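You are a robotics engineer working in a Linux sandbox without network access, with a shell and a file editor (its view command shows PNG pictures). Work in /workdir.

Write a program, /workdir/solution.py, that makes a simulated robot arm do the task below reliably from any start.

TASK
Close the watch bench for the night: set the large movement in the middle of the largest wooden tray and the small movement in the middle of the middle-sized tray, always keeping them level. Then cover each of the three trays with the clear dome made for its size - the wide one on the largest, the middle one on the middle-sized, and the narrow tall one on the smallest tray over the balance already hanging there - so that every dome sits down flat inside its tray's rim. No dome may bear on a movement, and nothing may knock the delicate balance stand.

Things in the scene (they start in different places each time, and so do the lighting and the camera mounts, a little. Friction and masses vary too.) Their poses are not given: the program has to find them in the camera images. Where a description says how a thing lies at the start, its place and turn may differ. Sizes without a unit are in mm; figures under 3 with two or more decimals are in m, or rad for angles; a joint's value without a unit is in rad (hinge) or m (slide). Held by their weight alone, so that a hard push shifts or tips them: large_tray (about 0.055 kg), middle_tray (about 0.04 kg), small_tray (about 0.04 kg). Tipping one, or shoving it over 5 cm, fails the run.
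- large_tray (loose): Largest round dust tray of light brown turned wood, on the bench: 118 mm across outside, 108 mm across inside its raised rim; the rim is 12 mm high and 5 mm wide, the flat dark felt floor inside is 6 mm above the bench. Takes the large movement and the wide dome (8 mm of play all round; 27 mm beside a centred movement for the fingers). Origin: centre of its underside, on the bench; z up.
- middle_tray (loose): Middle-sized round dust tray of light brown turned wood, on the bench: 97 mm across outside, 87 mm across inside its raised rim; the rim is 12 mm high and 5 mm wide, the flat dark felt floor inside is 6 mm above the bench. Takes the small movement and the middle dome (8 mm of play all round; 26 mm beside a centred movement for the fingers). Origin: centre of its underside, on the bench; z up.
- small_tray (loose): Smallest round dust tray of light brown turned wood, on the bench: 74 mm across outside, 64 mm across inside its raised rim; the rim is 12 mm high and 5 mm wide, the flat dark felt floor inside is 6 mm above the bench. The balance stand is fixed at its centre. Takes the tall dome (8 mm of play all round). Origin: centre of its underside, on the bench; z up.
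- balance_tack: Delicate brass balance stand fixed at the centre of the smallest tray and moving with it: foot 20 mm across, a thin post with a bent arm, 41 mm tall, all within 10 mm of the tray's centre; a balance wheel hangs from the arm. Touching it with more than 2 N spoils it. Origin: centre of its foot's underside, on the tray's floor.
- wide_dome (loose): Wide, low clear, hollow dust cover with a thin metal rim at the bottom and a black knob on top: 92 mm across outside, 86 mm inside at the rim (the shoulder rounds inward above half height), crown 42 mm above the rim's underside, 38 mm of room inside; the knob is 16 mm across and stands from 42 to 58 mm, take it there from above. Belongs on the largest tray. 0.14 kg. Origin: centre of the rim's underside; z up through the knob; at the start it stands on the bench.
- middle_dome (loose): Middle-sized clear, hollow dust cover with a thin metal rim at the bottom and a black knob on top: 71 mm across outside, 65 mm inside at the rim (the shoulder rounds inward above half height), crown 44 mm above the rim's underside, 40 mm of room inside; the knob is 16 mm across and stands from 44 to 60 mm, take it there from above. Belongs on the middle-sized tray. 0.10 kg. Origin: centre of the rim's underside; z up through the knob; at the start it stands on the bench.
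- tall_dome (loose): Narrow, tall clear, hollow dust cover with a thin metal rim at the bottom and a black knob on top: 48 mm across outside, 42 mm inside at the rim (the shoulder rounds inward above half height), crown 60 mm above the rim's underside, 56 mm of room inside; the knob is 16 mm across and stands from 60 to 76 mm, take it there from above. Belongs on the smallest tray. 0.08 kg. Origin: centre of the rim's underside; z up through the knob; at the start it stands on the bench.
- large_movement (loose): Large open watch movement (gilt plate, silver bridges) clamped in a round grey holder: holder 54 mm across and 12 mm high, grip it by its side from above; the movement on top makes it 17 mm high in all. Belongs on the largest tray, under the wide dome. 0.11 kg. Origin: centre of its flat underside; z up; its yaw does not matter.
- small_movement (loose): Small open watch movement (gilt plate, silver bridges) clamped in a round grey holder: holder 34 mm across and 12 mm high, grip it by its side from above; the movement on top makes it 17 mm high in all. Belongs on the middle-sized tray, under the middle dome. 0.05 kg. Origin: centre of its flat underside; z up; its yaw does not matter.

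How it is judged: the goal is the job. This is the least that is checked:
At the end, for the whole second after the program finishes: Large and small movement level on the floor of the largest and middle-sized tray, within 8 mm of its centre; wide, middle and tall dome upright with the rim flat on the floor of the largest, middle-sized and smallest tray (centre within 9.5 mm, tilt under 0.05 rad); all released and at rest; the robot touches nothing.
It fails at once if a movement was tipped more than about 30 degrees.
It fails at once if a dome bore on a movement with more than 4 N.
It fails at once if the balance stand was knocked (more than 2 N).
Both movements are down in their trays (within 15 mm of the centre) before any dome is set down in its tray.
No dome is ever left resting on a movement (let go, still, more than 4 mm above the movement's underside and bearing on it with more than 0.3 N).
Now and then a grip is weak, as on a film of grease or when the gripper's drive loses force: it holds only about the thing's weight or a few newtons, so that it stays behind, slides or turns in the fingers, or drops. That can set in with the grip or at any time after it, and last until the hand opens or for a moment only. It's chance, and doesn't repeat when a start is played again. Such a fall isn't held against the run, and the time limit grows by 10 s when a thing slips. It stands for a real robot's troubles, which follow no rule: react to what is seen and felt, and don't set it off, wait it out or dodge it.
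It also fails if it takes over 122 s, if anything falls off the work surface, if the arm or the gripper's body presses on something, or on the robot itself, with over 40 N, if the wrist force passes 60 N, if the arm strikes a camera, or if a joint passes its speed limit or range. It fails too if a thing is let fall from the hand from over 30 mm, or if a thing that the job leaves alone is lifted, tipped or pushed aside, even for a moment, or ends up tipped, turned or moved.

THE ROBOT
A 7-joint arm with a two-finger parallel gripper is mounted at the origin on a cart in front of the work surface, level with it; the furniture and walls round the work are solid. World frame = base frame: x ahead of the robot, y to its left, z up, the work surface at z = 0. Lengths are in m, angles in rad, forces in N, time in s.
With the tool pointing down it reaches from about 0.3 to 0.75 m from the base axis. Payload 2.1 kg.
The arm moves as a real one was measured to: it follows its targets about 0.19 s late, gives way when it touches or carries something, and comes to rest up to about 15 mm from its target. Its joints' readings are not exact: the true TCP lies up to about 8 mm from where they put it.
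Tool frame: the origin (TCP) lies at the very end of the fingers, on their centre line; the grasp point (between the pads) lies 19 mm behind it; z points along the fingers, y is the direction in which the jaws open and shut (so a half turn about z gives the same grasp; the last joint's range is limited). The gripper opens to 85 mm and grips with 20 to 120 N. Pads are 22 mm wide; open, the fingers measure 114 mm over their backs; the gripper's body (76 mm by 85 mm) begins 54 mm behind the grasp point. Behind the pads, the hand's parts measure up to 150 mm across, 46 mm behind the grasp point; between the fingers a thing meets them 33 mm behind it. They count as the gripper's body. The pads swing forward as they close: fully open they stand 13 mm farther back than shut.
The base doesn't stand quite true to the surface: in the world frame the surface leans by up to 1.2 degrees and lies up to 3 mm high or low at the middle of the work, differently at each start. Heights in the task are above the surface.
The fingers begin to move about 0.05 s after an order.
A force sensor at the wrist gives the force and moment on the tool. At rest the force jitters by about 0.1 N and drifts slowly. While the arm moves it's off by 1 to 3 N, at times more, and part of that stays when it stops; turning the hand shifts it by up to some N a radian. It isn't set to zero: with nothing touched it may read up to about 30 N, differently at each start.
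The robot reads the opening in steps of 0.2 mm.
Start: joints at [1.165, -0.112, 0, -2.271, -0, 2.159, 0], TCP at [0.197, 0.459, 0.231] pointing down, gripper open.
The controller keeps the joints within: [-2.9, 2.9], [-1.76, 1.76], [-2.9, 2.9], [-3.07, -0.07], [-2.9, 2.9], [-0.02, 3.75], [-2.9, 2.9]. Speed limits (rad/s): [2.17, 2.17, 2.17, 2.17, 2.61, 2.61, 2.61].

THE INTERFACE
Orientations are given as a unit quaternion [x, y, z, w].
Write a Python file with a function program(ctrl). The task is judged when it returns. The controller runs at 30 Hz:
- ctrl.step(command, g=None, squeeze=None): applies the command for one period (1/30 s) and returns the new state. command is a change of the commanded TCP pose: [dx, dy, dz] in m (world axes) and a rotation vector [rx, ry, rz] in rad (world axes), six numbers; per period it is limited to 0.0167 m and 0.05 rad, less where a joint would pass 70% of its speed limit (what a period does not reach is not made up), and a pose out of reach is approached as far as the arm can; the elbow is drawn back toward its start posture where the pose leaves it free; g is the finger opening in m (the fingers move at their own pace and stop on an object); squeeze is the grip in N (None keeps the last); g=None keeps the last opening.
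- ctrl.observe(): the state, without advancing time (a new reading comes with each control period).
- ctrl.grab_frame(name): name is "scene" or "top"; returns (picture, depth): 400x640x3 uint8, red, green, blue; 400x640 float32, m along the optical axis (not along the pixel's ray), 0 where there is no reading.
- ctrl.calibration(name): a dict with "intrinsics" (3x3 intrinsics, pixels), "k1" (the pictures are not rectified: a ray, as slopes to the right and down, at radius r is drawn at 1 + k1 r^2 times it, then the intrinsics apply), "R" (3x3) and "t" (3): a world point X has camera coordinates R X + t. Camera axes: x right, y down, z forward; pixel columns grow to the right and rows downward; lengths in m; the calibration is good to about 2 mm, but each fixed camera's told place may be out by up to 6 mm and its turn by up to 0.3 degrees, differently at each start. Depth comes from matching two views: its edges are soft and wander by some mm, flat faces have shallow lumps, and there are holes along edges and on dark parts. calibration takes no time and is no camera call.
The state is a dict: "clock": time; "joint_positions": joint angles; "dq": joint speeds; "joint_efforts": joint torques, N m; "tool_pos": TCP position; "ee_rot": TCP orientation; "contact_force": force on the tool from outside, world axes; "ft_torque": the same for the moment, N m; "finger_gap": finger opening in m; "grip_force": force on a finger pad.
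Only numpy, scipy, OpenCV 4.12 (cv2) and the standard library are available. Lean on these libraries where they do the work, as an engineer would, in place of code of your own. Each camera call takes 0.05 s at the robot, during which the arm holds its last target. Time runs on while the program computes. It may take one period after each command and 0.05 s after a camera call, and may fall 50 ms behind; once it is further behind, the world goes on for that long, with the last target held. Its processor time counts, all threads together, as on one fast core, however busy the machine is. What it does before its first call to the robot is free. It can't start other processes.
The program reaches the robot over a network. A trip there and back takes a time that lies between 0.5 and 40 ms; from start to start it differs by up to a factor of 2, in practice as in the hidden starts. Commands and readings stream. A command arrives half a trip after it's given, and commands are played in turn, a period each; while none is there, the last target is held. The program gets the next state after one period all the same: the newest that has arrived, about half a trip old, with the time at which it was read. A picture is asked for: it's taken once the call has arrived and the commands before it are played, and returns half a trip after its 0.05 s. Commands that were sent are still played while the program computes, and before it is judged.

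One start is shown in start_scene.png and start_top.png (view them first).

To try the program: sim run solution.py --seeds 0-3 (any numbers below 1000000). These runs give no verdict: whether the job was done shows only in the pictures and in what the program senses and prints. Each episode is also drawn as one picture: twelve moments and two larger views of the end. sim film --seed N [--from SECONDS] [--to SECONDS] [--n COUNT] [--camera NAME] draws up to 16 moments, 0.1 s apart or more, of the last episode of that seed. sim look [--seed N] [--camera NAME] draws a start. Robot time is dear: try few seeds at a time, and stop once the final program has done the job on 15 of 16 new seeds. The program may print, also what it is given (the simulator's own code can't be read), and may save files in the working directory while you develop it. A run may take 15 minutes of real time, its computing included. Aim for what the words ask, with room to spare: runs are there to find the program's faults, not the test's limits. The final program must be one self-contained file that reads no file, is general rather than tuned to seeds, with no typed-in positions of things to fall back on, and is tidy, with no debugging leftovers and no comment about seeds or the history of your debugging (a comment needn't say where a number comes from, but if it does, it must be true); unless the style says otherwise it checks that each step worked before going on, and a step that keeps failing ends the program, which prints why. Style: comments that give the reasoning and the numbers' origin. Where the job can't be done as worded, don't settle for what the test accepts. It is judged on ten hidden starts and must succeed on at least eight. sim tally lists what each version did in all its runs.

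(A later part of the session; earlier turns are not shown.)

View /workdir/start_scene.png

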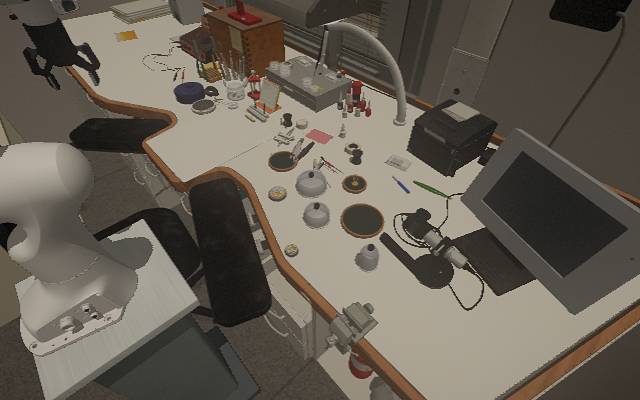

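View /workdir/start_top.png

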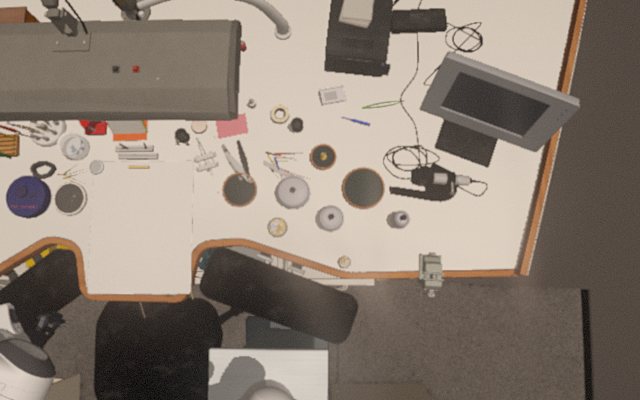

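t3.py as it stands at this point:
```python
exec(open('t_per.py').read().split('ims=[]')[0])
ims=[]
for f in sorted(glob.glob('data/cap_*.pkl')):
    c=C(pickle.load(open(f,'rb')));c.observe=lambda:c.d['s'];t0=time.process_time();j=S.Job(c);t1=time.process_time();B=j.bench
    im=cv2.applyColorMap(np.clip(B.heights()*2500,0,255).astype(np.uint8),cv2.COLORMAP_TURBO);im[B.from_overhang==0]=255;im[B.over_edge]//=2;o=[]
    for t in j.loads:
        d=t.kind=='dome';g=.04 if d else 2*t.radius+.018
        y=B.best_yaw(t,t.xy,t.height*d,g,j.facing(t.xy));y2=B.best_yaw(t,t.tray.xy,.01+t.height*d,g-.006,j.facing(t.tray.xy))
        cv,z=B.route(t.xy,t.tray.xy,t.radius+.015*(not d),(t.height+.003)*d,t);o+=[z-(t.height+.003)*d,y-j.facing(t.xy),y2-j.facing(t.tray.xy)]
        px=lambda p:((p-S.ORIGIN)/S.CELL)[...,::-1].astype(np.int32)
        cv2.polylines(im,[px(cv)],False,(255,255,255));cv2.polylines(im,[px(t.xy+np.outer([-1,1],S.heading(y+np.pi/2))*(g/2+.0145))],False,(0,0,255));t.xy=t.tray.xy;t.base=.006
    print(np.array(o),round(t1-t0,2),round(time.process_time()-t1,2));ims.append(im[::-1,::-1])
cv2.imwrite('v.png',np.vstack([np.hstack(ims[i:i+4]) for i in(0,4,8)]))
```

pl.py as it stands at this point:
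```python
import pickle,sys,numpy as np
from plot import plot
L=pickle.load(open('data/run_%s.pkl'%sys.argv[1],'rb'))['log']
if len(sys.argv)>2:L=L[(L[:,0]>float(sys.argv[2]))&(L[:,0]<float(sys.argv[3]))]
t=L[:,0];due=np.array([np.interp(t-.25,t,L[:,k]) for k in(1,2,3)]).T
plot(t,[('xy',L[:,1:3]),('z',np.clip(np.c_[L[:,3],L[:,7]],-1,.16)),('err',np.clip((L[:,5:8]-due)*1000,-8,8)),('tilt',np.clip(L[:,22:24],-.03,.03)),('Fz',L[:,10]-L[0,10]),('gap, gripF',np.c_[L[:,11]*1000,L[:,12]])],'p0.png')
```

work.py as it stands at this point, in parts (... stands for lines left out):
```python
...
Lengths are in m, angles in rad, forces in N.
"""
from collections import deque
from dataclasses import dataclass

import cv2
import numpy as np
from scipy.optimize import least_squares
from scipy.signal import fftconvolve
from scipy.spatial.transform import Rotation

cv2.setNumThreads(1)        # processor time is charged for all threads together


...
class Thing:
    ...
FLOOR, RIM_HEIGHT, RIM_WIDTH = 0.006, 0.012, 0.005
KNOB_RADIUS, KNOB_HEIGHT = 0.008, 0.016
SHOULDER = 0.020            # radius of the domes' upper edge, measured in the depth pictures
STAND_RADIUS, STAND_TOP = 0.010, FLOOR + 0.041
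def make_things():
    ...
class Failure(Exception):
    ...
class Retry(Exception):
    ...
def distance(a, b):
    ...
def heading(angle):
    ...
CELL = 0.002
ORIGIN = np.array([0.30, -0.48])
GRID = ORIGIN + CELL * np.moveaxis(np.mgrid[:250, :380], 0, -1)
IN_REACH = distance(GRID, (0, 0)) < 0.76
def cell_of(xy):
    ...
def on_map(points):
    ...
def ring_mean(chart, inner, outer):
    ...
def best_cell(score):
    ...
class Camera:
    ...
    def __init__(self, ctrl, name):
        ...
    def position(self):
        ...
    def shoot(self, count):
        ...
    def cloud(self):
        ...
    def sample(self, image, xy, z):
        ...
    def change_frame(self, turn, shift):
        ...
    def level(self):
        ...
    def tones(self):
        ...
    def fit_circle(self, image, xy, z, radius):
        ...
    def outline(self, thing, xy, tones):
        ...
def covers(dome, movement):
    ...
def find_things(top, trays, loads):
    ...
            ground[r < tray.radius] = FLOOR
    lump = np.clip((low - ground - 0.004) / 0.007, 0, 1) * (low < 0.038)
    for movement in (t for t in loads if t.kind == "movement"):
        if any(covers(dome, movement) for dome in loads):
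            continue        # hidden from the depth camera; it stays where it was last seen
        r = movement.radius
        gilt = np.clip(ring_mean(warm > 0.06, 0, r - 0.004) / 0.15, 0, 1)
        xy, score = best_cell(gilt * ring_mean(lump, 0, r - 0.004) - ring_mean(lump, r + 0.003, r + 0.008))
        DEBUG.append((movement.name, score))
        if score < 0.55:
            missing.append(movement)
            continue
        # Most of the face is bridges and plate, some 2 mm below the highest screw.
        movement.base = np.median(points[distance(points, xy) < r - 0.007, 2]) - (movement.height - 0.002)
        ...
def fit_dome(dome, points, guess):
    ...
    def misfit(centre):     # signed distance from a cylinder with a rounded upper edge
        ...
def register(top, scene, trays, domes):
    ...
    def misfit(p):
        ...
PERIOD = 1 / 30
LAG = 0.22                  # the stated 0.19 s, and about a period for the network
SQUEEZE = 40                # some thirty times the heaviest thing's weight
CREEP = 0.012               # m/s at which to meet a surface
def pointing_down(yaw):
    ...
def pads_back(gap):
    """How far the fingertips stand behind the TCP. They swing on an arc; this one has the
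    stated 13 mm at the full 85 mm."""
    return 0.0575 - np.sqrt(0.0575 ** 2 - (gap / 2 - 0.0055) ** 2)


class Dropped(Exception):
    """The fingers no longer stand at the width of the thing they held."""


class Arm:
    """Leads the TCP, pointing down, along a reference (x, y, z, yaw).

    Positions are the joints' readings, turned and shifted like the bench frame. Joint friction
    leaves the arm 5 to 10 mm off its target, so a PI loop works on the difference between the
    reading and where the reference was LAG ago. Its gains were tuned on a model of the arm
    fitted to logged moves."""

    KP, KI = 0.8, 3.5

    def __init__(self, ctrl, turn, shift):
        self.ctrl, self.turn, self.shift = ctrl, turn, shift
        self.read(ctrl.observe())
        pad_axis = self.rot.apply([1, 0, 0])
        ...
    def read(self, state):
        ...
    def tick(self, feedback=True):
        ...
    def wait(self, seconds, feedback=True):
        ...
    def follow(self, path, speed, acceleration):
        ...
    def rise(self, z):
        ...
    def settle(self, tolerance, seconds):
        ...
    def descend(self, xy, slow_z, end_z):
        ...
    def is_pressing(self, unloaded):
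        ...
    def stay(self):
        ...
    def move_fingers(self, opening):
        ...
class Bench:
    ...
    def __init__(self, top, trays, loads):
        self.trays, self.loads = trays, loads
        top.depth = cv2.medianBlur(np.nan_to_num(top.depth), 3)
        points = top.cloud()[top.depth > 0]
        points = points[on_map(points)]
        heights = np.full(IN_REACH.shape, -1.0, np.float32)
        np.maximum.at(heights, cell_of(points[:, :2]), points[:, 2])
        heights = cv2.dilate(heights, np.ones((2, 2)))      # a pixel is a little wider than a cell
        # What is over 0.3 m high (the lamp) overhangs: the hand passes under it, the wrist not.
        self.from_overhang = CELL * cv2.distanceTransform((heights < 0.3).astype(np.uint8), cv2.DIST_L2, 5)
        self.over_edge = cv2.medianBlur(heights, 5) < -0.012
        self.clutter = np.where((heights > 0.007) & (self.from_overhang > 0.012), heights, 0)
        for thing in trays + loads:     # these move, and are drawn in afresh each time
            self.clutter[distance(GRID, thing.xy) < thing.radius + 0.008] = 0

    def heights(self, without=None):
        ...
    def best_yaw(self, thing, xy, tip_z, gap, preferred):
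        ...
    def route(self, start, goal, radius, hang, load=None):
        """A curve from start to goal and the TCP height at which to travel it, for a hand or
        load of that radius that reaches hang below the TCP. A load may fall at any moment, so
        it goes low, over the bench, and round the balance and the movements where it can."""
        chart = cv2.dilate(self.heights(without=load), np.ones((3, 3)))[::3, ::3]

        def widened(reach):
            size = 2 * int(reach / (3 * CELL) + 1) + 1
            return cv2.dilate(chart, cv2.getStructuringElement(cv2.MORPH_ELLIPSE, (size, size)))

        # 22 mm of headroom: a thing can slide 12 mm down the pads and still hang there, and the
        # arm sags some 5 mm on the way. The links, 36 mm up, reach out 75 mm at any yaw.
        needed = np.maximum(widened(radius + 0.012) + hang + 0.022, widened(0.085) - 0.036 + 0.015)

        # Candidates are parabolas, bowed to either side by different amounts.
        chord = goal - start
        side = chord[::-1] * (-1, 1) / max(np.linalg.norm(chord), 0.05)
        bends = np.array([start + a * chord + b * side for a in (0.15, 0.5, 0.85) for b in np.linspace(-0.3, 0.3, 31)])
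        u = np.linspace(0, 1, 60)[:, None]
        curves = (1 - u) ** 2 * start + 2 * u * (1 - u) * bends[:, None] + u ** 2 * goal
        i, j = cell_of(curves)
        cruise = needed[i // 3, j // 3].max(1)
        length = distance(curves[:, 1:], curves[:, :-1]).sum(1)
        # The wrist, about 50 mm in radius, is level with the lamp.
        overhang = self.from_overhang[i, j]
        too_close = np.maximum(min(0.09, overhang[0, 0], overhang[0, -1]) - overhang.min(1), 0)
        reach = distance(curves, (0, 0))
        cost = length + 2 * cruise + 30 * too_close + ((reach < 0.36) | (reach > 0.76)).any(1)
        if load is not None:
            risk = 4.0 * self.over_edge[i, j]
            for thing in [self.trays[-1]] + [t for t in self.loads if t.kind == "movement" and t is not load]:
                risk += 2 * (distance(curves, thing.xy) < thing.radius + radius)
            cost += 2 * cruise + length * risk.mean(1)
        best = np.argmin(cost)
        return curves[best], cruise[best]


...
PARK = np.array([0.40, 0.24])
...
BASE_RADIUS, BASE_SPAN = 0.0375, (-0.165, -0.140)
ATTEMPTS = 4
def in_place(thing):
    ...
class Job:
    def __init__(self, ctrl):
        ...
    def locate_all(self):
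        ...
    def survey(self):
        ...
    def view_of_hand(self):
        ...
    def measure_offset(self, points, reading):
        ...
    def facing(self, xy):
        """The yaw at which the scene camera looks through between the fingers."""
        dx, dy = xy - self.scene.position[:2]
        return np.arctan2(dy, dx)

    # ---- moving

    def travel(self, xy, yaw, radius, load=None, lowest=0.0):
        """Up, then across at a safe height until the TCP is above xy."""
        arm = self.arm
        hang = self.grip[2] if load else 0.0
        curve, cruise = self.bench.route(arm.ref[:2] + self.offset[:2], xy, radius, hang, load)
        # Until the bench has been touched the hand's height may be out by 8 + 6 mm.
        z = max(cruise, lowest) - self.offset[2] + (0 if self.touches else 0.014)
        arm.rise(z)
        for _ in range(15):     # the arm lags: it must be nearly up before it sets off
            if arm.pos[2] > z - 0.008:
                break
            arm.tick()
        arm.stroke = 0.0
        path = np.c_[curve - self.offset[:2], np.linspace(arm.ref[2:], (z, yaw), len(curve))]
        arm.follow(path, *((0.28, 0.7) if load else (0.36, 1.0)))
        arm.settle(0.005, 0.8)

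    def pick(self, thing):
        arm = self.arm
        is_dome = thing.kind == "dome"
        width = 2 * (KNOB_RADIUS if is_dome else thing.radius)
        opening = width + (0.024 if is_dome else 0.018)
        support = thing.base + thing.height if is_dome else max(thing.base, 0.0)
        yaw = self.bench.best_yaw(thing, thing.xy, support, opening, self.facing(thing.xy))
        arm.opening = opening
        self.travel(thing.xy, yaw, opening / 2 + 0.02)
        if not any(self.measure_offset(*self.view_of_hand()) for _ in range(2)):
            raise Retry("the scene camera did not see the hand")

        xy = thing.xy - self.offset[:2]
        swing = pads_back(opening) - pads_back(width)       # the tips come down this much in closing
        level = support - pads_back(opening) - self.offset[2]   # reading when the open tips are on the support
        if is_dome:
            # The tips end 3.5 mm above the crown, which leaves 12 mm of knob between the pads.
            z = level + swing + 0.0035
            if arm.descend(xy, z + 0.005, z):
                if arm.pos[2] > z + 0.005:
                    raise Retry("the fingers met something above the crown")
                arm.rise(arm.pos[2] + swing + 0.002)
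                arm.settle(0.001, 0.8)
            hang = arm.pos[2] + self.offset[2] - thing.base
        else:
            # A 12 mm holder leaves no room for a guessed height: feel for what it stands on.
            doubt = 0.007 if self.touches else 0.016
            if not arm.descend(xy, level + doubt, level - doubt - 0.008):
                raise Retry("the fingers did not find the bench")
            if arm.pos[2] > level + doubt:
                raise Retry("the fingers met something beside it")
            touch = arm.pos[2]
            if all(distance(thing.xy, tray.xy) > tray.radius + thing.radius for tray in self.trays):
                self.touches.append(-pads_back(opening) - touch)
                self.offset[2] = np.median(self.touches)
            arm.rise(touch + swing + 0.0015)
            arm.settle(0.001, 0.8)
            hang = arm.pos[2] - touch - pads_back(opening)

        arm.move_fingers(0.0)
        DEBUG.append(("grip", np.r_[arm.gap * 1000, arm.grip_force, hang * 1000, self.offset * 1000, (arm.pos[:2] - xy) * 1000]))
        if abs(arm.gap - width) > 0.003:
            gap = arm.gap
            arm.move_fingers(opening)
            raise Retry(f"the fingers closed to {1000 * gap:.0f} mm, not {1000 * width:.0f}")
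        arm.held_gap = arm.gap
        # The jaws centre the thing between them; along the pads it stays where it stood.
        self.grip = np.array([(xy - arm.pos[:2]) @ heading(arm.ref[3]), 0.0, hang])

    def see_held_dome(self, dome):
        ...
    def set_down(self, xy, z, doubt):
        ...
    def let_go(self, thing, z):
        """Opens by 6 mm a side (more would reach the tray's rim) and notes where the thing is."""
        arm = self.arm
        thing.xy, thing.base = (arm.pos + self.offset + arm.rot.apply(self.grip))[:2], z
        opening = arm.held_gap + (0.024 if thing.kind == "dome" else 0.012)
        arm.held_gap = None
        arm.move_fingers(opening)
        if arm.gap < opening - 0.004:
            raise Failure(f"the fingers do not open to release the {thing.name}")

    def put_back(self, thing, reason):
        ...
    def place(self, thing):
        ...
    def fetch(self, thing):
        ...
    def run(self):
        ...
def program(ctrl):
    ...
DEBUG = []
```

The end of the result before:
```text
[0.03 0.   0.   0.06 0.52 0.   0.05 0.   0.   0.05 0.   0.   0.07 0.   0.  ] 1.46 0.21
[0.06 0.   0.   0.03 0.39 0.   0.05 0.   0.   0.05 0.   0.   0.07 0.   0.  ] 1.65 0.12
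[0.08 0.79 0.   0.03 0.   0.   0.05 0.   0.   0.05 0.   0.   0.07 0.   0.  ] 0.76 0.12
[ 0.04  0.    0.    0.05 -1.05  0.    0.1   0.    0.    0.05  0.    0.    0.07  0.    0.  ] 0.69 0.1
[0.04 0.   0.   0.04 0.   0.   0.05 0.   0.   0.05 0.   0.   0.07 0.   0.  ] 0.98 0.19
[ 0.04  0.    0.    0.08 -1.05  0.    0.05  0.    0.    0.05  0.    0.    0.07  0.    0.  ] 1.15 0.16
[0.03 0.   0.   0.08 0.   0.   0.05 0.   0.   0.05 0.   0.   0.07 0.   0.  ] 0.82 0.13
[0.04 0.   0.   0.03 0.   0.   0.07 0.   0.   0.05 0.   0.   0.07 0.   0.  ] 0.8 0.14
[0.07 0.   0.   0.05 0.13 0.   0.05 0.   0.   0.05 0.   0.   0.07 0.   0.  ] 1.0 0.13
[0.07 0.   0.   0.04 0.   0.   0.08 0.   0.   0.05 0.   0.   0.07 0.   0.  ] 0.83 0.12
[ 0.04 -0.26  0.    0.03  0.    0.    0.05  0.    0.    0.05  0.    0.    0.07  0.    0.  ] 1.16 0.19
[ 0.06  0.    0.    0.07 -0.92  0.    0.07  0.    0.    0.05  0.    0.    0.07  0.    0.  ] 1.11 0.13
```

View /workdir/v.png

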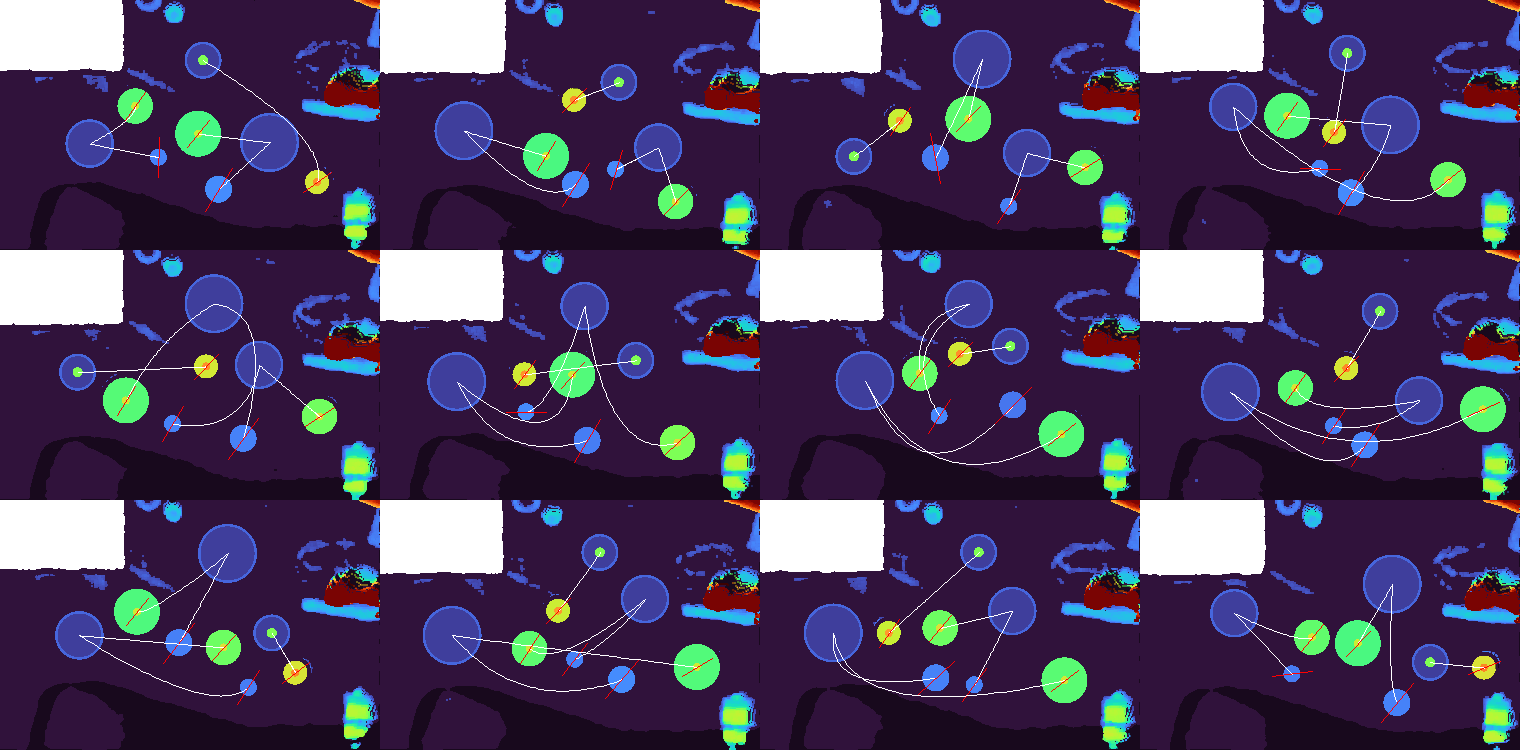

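```bash
cd /workdir; python3 - <<'E'
s=open('work.py').read()
s=s.replace("""        self.over_edge = cv2.medianBlur(heights, 5) < -0.012
""","""        # The bench is the patch of level ground that the trays stand on.
        patches = ndimage.label(cv2.medianBlur(heights, 5) > -0.012)[0]
        bench = ndimage.binary_fill_holes(patches == patches[cell_of(trays[0].xy)])
        self.from_edge = CELL * ndimage.distance_transform_edt(bench)
""")
s=s.replace("CELL * cv2.distanceTransform((heights < 0.3).astype(np.uint8), cv2.DIST_L2, 5)","CELL * ndimage.distance_transform_edt(heights < 0.3)")
s=s.replace("from scipy.optimize","from scipy import ndimage\nfrom scipy.optimize")
s=s.replace("risk = 4.0 * self.over_edge[i, j]","risk = np.interp(self.from_edge[i, j], [0, radius + 0.03], [6, 0])")
s=s.replace("""thing.radius + 0.008] = 0""","""thing.radius + 0.008 + thing.height / 6] = 0""").replace("# these move, and are drawn in afresh each time","# these move; the taller, the wider their blur in depth")
open('work.py','w').write(s)
E
sed -i 's/B.over_edge/B.from_edge==0/' t3.py; OMP_NUM_THREADS=1 python3 t3.py work | tail -3; cat work.py wrap.txt > dev.py; time sim run dev.py --seeds 0-1
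```

```text
[0.1  0.   0.   0.04 0.   0.   0.08 0.   0.   0.05 0.   0.   0.07 0.   0.  ] 1.26 0.18
[ 0.1  -0.26  0.    0.03  0.    0.    0.1   0.    0.    0.05  0.    0.    0.07  0.    0.  ] 0.77 0.11
[ 0.06  0.    0.    0.07 -0.92  0.    0.07  0.    0.    0.05  0.    0.    0.07  0.    0.  ] 0.72 0.15
seed 0: ran (25.47 s, 0.47 s of it while the program computed)
  peaks (forces smoothed over 0.04 s; joint_speed as a share of its limit): {'wrist_N': 15.9, 'joint_speed': 0.39}
  printed:
    19 s, small movement: the fingers met something beside it
    Stopped: cannot see, standing upright and in reach, the large movement.
    tag 12207941 end 24.1667
       scores 0.75 0.71 0.74 0.71 1.00 1.00 0.99 1.00
      0.6 reg [-5.9 -2.2  1.   0.9  0.2  0.5 -0.4 -0.7 -0.9 -0.   0.1 -0.3  0.4 -0.3  0.3]
       scores 0.75 0.71 0.75 0.71 1.00 1.00 0.99 1.00
      0.7 survey [-107.5 -222.8    0.8  -43.3   85.1    0.5  -50.3 -164.2   -0.4 -108.1  -34.7   -0.7  -35.3   89.8   -0.8]
      4.2 hand [318.    1.   -1.5  -2.6]
      9.0 grip [52.2 41.9 -2.4 -3.   0.   3.2 -1.5  0.8]
     11.9 hand [246.    0.9  -0.7  -0. ]
     14.3 down [ 0.4 -0.9  0.3]
     17.8 hand [321.    1.    1.3  -0.1]
seed 1: ran (22.76 s, 0.42 s of it while the program computed)
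  peaks (forces smoothed over 0.04 s; joint_speed as a share of its limit): {'wrist_N': 18.99, 'joint_speed': 0.35}
  printed:
    17 s, small movement: the fingers met something beside it
    Stopped: cannot see, standing upright and in reach, the large movement.
    tag 12787285 end 21.45
       scores 0.82 0.76 0.80 0.90 0.97 1.00 1.00 0.99
      0.5 reg [ 6.2 -7.8  1.8  0.2 -0.6  0.1 -0.4 -0.6 -0.9  0.3  0.4  0.   0.8 -0.   0.6]
       scores 0.83 0.74 0.80 0.90 0.97 1.00 1.00 0.99
      0.7 survey [ -93.4  101.9    1.5  -27.4 -137.4   -0.6   17.4  142.9   -0.4   74.8  -91.1   -0.7 -243.6 -227.7    0.1]
      4.2 hand [302.    1.    2.2   0.3]
      8.5 grip [52.2 41.9 -2.1  1.4  1.7 -4.  -0.3 -0.3]
     11.1 hand [259.    1.    1.4  -1.2]
     12.7 down [-0.4  0.2  1.5]
     16.0 hand [261.    0.9  -1.1  -0.8]
seed 0 drawn, picture: /workdir/pics/film_16_0.png
seed 1 drawn, picture: /workdir/pics/film_16_1.png
2 run

real	4m24.819s
user	0m0.059s
sys	0m0.020s
```

```bash
cd /workdir; python3 pl.py 12207941; cat > off.py <<'E'
import pickle,sys,importlib,numpy as np,cv2
np.set_printoptions(precision=2,suppress=True,linewidth=220)
S=importlib.import_module('work')
def load(tag):
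    d=pickle.load(open('data/run_%s.pkl'%tag,'rb'))
    class C:
        def __init__(s):s.q=list(d['fr'])
        def calibration(s,n):return d['cal'][n]
        def observe(s):return dict(clock=0,tool_pos=np.array([.2,.46,.23]),ee_rot=np.array([.835,.55,0,0]),contact_force=np.zeros(3),finger_gap=.085,grip_force=0)
        def grab_frame(s,n):
            i=[f[0] for f in s.q].index(n);f=s.q.pop(i);s.t=f[1];a=np.zeros((400,640,3),np.uint8);b=np.zeros((400,640),np.float32);a[20:330,130:480]=f[2];b[20:330,130:480]=f[3]/1e4;return a,b
    c=C();return c,S.Job(c)
if __name__=='__main__':
  ims=[]
  for tag in sys.argv[1:]:
    c,j=load(tag)
    while sum(f[0]=='top' for f in c.q)>=3:
        j.top.shoot(3);S.DEBUG.clear();m=S.find_things(j.top,j.trays,j.loads);print(tag,round(c.t,1),np.array([x[1] for x in S.DEBUG]),[t.name for t in m],np.array([[*(t.xy-t.tray.xy),t.base] for t in j.loads]).ravel().round(4)*1000)
        h=j.top.sample(np.nan_to_num(j.top.cloud()[...,2]),S.GRID,.017)
        ims.append(np.hstack([j.top.sample(j.top.picture,S.GRID,.012).astype(np.uint8)[::-1,::-1,::-1],cv2.applyColorMap(np.clip(h*4000+20,0,255).astype(np.uint8),cv2.COLORMAP_TURBO)[::-1,::-1]])[25:225])
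  cv2.imwrite('v.png',cv2.resize(np.vstack(ims[::max(1,len(ims)//4)][:4]),None,fx=2.3,fy=2.3,interpolation=cv2.INTER_CUBIC))
E
python3 off.py 12207941 12787285
```

View /workdir/p0.png

View /workdir/v.png

```text
12207941 23.2 [0.74 0.71 0.74 0.73 0.99 1.   0.48 1.  ] ['large movement'] [-107.5 -222.8    0.8  -43.5   85.2    1.3  -50.3 -164.2   -0.1 -108.2  -34.7   -0.4  -35.    89.8   -2.1]
12207941 23.5 [0.74 0.71 0.74 0.7  1.   1.   0.48 1.  ] ['large movement'] [-107.5 -222.8    0.8  -43.4   85.1    1.5  -50.3 -164.2   -0.6 -108.1  -34.6   -0.3  -35.2   89.8   -1.3]
12207941 23.8 [0.74 0.71 0.74 0.71 1.   1.   0.48 1.  ] ['large movement'] [-107.5 -222.8    0.8  -43.4   85.2    1.8  -50.3 -164.2   -0.7 -108.   -34.7   -0.6  -35.2   89.8   -1.4]
12207941 24.0 [0.74 0.71 0.74 0.73 0.99 1.   0.49 0.99] ['large movement'] [-107.5 -222.8    0.8  -43.4   85.2    1.5  -50.4 -164.2   -0.4 -108.1  -34.7   -0.8  -35.    89.9   -2.3]
12787285 20.6 [0.83 0.73 0.8  0.94 0.96 1.   0.43 0.98] ['large movement'] [ -93.4  101.9    1.5  -27.1 -137.4   -0.2   17.5  142.9   -1.4   74.8  -91.    -1.2 -243.7 -227.7   -0.3]
12787285 20.9 [0.83 0.73 0.8  0.93 0.97 1.   0.45 0.99] ['large movement'] [ -93.4  101.9    1.5  -27.2 -137.4   -0.3   17.6  142.8   -1.5   74.8  -91.1   -0.6 -243.5 -228.    -0.9]
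12787285 21.1 [0.82 0.73 0.8  0.9  0.94 1.   0.46 0.99] ['large movement'] [ -93.4  101.9    1.5  -27.2 -137.5    0.6   17.4  142.8   -0.6   75.   -91.    -1.6 -243.5 -227.9   -0.5]
12787285 21.3 [0.83 0.73 0.8  0.89 0.92 1.   0.48 1.  ] ['large movement'] [ -93.4  101.9    1.5  -27.1 -137.4   -0.1   17.5  142.8   -1.4   75.   -91.    -1.5 -243.6 -227.9   -0.9]
```

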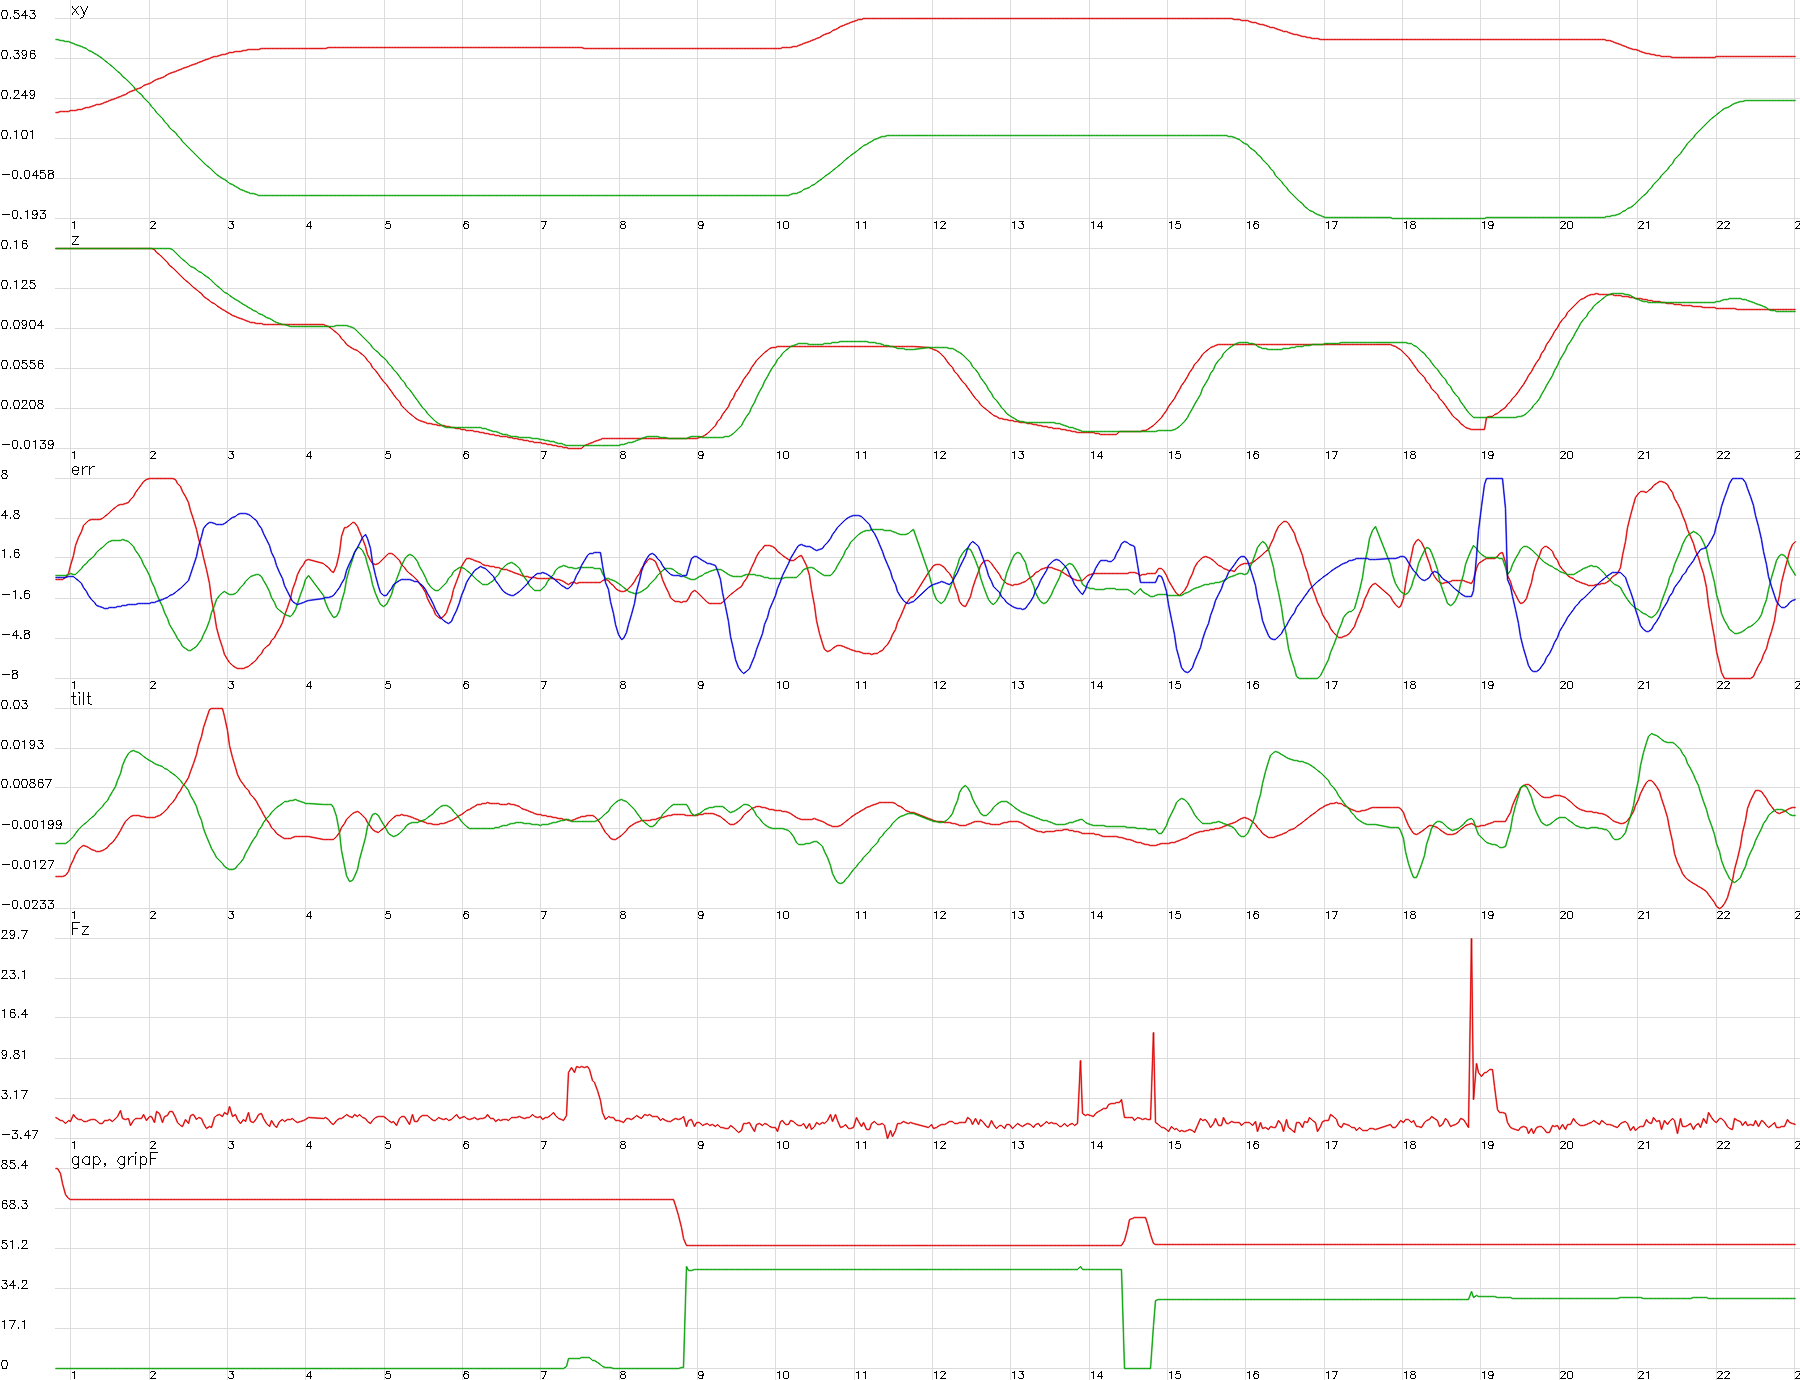

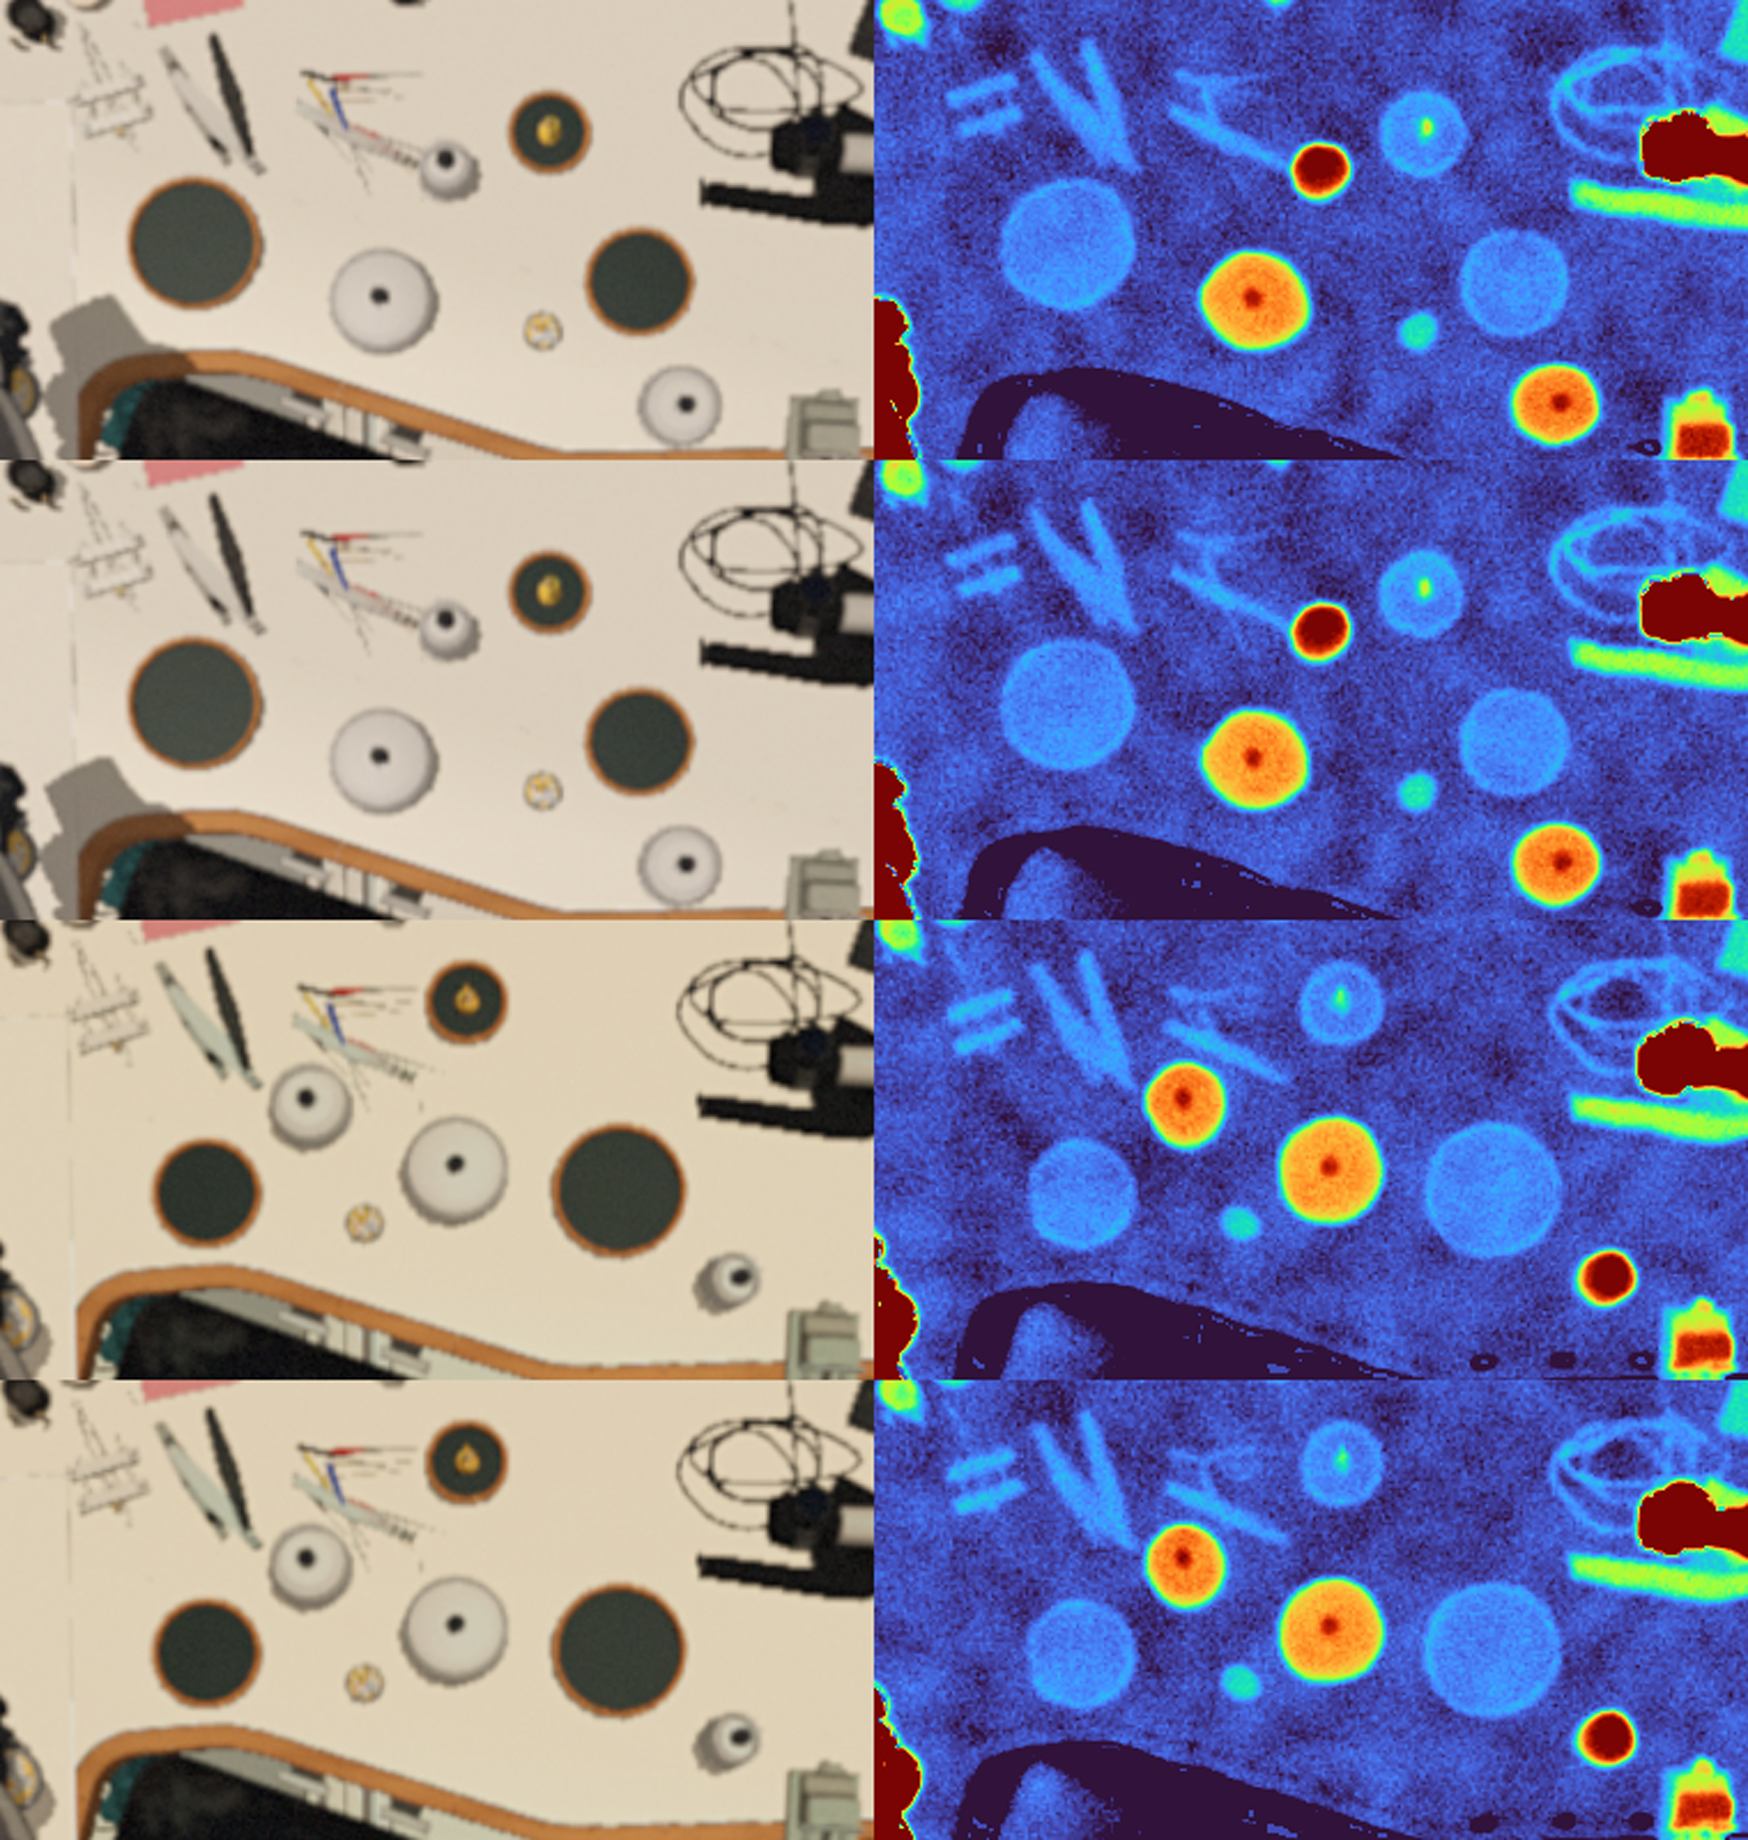

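```bash
cd /workdir; python3 - <<'E'
s=open('work.py').read()
def rep(a,b):
    global s
    assert s.count(a)==1,a
    s=s.replace(a,b)
rep("KP, KI = 0.8, 3.5","KP, KI = 0.45, 2.8")
rep("""reading and where the reference was LAG ago. Its gains were tuned on a model of the arm
    fitted to logged moves.""","""reading and where the reference was LAG ago. With about twice this KP the arm rings
    sideways.""")
rep("        arm.opening = opening\n        self.travel(thing.xy, yaw, opening / 2 + 0.02)","        self.travel(thing.xy, yaw, max(opening, arm.gap) / 2 + 0.02, opening=opening)")
rep("load=None, lowest=0.0):","load=None, lowest=0.0, opening=None):")
rep("        arm.stroke = 0.0\n        path","        if opening is not None:     # not sooner: the fingers start out round the last thing\n            arm.opening = opening\n        arm.stroke = 0.0\n        path")
rep("if abs(arm.gap - width) > 0.003:","if abs(arm.gap + 0.0015 - width) > 0.003:     # squeezing, the gap reads about 1.5 mm short")
rep("arm.held_gap + (0.024 if thing.kind == \"dome\" else 0.012)","arm.held_gap + (0.024 if thing.kind == \"dome\" else 0.014)")
rep("""xy, score = best_cell(gilt * ring_mean(lump, 0, r - 0.004) - ring_mean(lump, r + 0.003, r + 0.008))""","""filled = np.minimum(ring_mean(lump, 0, r - 0.004), ring_mean(lump, r - 0.009, r - 0.004))
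        xy, score = best_cell(gilt * filled - ring_mean(lump, r + 0.003, r + 0.008))""")
open('work.py','w').write(s)
E
python3 off.py 12207941 12787285 | cut -c1-100; cat work.py wrap.txt > dev.py; time sim run dev.py --seeds 0-1
```

```text
12207941 23.2 [0.74 0.71 0.74 0.73 0.99 1.   0.31 1.  ] ['large movement'] [-107.5 -222.8    0.8  -4
12207941 23.5 [0.74 0.71 0.74 0.7  1.   1.   0.32 0.99] ['large movement'] [-107.5 -222.8    0.8  -4
12207941 23.8 [0.74 0.71 0.74 0.71 1.   1.   0.31 1.  ] ['large movement'] [-107.5 -222.8    0.8  -4
12207941 24.0 [0.74 0.71 0.74 0.73 0.99 1.   0.32 0.99] ['large movement'] [-107.5 -222.8    0.8  -4
12787285 20.6 [0.83 0.73 0.8  0.94 0.96 1.   0.29 0.96] ['large movement'] [ -93.4  101.9    1.5  -2
12787285 20.9 [0.83 0.73 0.8  0.93 0.97 1.   0.29 0.98] ['large movement'] [ -93.4  101.9    1.5  -2
12787285 21.1 [0.82 0.73 0.8  0.9  0.94 1.   0.32 0.98] ['large movement'] [ -93.4  101.9    1.5  -2
12787285 21.3 [0.83 0.73 0.8  0.89 0.92 1.   0.3  0.99] ['large movement'] [ -93.4  101.9    1.5  -2
seed 0: ran (62.5 s, 0.4 s of it while the program computed)
  peaks (forces smoothed over 0.04 s; joint_speed as a share of its limit): {'wrist_N': 9.99, 'joint_speed': 0.42}
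  printed:
    Done: the last look shows both movements and all three domes in their trays.
    tag 12207941 end 61.1917
       scores 0.75 0.71 0.74 0.76 1.00 1.00 0.98 0.99
      0.6 reg [-6.  -2.4  1.3  0.5 -0.1  0.5  0.  -0.2 -0.9 -0.1  0.1 -0.3  0.4 -0.3  0.3]
       scores 0.75 0.71 0.74 0.75 1.00 1.00 0.98 0.99
      0.7 survey [-107.5 -222.9    0.8  -43.4   85.2    1.   -50.4 -164.3    0.2 -108.1  -34.6    0.   -35.4   89.8   -1.3]
      4.1 hand [326.    1.   -1.8  -2. ]
      8.9 grip [52.  41.9 -2.1 -2.6 -0.5  3.2  1.5 -0.3]
     12.2 hand [234.    0.9  -1.3  -0.1]
     14.6 down [ 1.1 -0.3  0.3]
     17.8 hand [318.    1.    0.7   0.1]
     21.3 grip [31.9 39.6  0.2 -3.2 -0.9  2.9  1.3  0.3]
     23.9 hand [273.    1.    1.5  -1. ]
     25.8 down [ 1.3 -0.5  0.3]
       scores 0.75 0.71 0.74 0.74 1.00 1.00 0.91 0.99
     30.7 survey [  -0.8    2.     4.7   -2.2    0.     6.3  -50.3 -164.3   -0.6 -108.1  -34.7   -0.2  -35.4   89.9   -0.7]
     32.9 hand [291.    0.9  -2.   -0.4]
     34.1 grip [13.8 39.  46.1 -4.  -0.7  2.9  1.5 -0.4]
     36.9 hand [240.    0.9  -0.3   0.4]
     36.9 dome [ 0.9 -2.2  0.6 -0.3 -0.8 -1.2 36. ]
     38.7 down [ 2.  -0.2 -2. ]
     38.9 hand [226.    0.9   0.4   0.5]
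     38.9 dome [ 0.9 -1.1 -0.6  0.6  1.4 -0.7 -1.3]
     42.7 hand [344.    1.    2.   -0.9]
     44.0 grip [13.8 39.  48.1 -2.5  1.1  2.9  1.9 -1.2]
     46.4 hand [338.    1.   -0.7   1.1]
     46.4 dome [ 0.9 -1.1  3.5  0.3  1.4  2.4 37. ]
     48.1 down [ 0.7 -0.7  0.1]
     48.3 hand [296.    1.    0.1  -0.3]
     48.3 dome [ 0.9 -0.1 -0.7  0.2  0.5 -1.   0.3]
     51.2 hand [282.    1.   -1.2  -0.2]
     52.5 grip [13.8 39.  64.1 -3.3 -0.6  2.9  2.  -1.8]
     55.2 hand [347.    1.    1.3  -0.3]
     55.2 dome [ 0.9 -2.6  2.5  0.7  0.9  3.1 62.6]
     57.2 down [0.4 0.4 1.4]
     57.3 hand [275.    1.   -0.6  -0.6]
     57.3 dome [ 0.8 -0.   0.1  0.6 -0.5  0.7  2. ]
       scores 0.67 0.72 0.53 0.98 0.99 1.00
     61.2 survey [-1.3  1.5  4.7 -2.6  0.4  6.3  1.3 -0.7  5.9 -0.5 -0.9  6.3 -0.2 -0.6  5. ]
seed 1: ran (61.53 s, 0.5 s of it while the program computed)
  peaks (forces smoothed over 0.04 s; joint_speed as a share of its limit): {'wrist_N': 9.87, 'joint_speed': 0.43}
  printed:
    Done: the last look shows both movements and all three domes in their trays.
    tag 12787285 end 60.225
       scores 0.81 0.77 0.80 0.91 0.96 1.00 1.00 0.99
      0.6 reg [ 6.1 -7.8  1.8  0.7 -0.5 -0.  -0.7 -0.7 -0.9  0.2  0.5 -0.   0.8 -0.1  0.8]
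       scores 0.83 0.74 0.80 0.91 0.94 1.00 0.99 0.99
      0.7 survey [ -93.4  101.9    1.6  -27.3 -137.3   -0.3   17.5  142.9   -1.    75.   -91.1   -1.5 -243.5 -227.9   -0.4]
      4.2 hand [310.    1.    2.    0.3]
      8.5 grip [52.2 41.9 -2.2  1.3  1.5 -4.   0.8 -0.3]
     11.0 hand [263.    1.    1.7  -1.5]
     12.6 down [1.  0.4 1.6]
     15.9 hand [272.    1.   -2.2  -0.8]
     19.3 grip [31.9 39.6 -0.   0.8  1.6 -3.6  0.9 -0.8]
     22.1 hand [237.    0.9  -0.9  -0.6]
     24.5 down [ 1.  -0.1 -0.3]
       scores 0.83 0.74 0.80 0.88 0.99 1.00 0.99 0.96
     28.0 survey [   0.5    1.3    6.2   -0.7   -0.1    4.7   17.5  142.8   -1.5   75.   -91.1   -1.2 -243.5 -227.9   -1.1]
     30.4 hand [266.    0.9   2.    0.5]
     31.7 grip [13.8 39.1 46.1  1.4  2.2 -3.6  2.7  0.7]
     34.4 hand [336.    1.    1.    0.1]
     34.4 dome [ 0.9 -0.7  2.6  0.8 -0.6  2.4 39.5]
     36.1 down [ 2.3 -0.1  0.1]
     36.3 hand [277.    1.   -0.6  -0.5]
     36.3 dome [ 0.9 -0.3 -0.7 -0.3  1.2 -0.9 -0.3]
     39.5 hand [241.    0.9  -0.5  -1.2]
     41.3 grip [13.8 39.  47.9  0.2  3.1 -3.6  2.2 -1.9]
     43.8 hand [248.    1.   -1.2   0.6]
     43.8 dome [ 0.9 -2.   0.6  2.4 -2.4 -2.6 40.6]
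     45.5 down [-0.4  0.1 -0.4]
     45.7 hand [238.    0.9  -0.7  -0.2]
     45.7 dome [ 0.9 -0.3  0.9  0.2 -1.2  0.5 -0.2]
     49.6 hand [345.    1.    3.3   0.7]
     51.0 grip [14.  39.1 64.   2.8  2.6 -3.6  1.7 -0.5]
     54.6 hand [288.    0.9   0.1  -1.7]
     54.6 dome [ 0.7 -2.   2.3  4.8 -3.1  1.8 68.4]
     56.4 down [ 1.4 -0.9  2.7]
     56.5 hand [238.    0.9  -0.8   0.1]
     56.5 dome [ 0.8  0.5  0.5  0.1  1.4 -1.   2.9]
       scores 0.83 0.76 0.70 1.00 1.00 1.00
     60.2 survey [-0.   1.7  6.2 -1.3 -0.2  4.7  0.8 -0.4  6.8 -1.3  0.8  5.4 -0.  -0.5  4.3]
seed 0 drawn, picture: /workdir/pics/film_18_0.png
seed 1 drawn, picture: /workdir/pics/film_18_1.png
2 run

real	7m29.407s
user	0m0.077s
sys	0m0.024s
```

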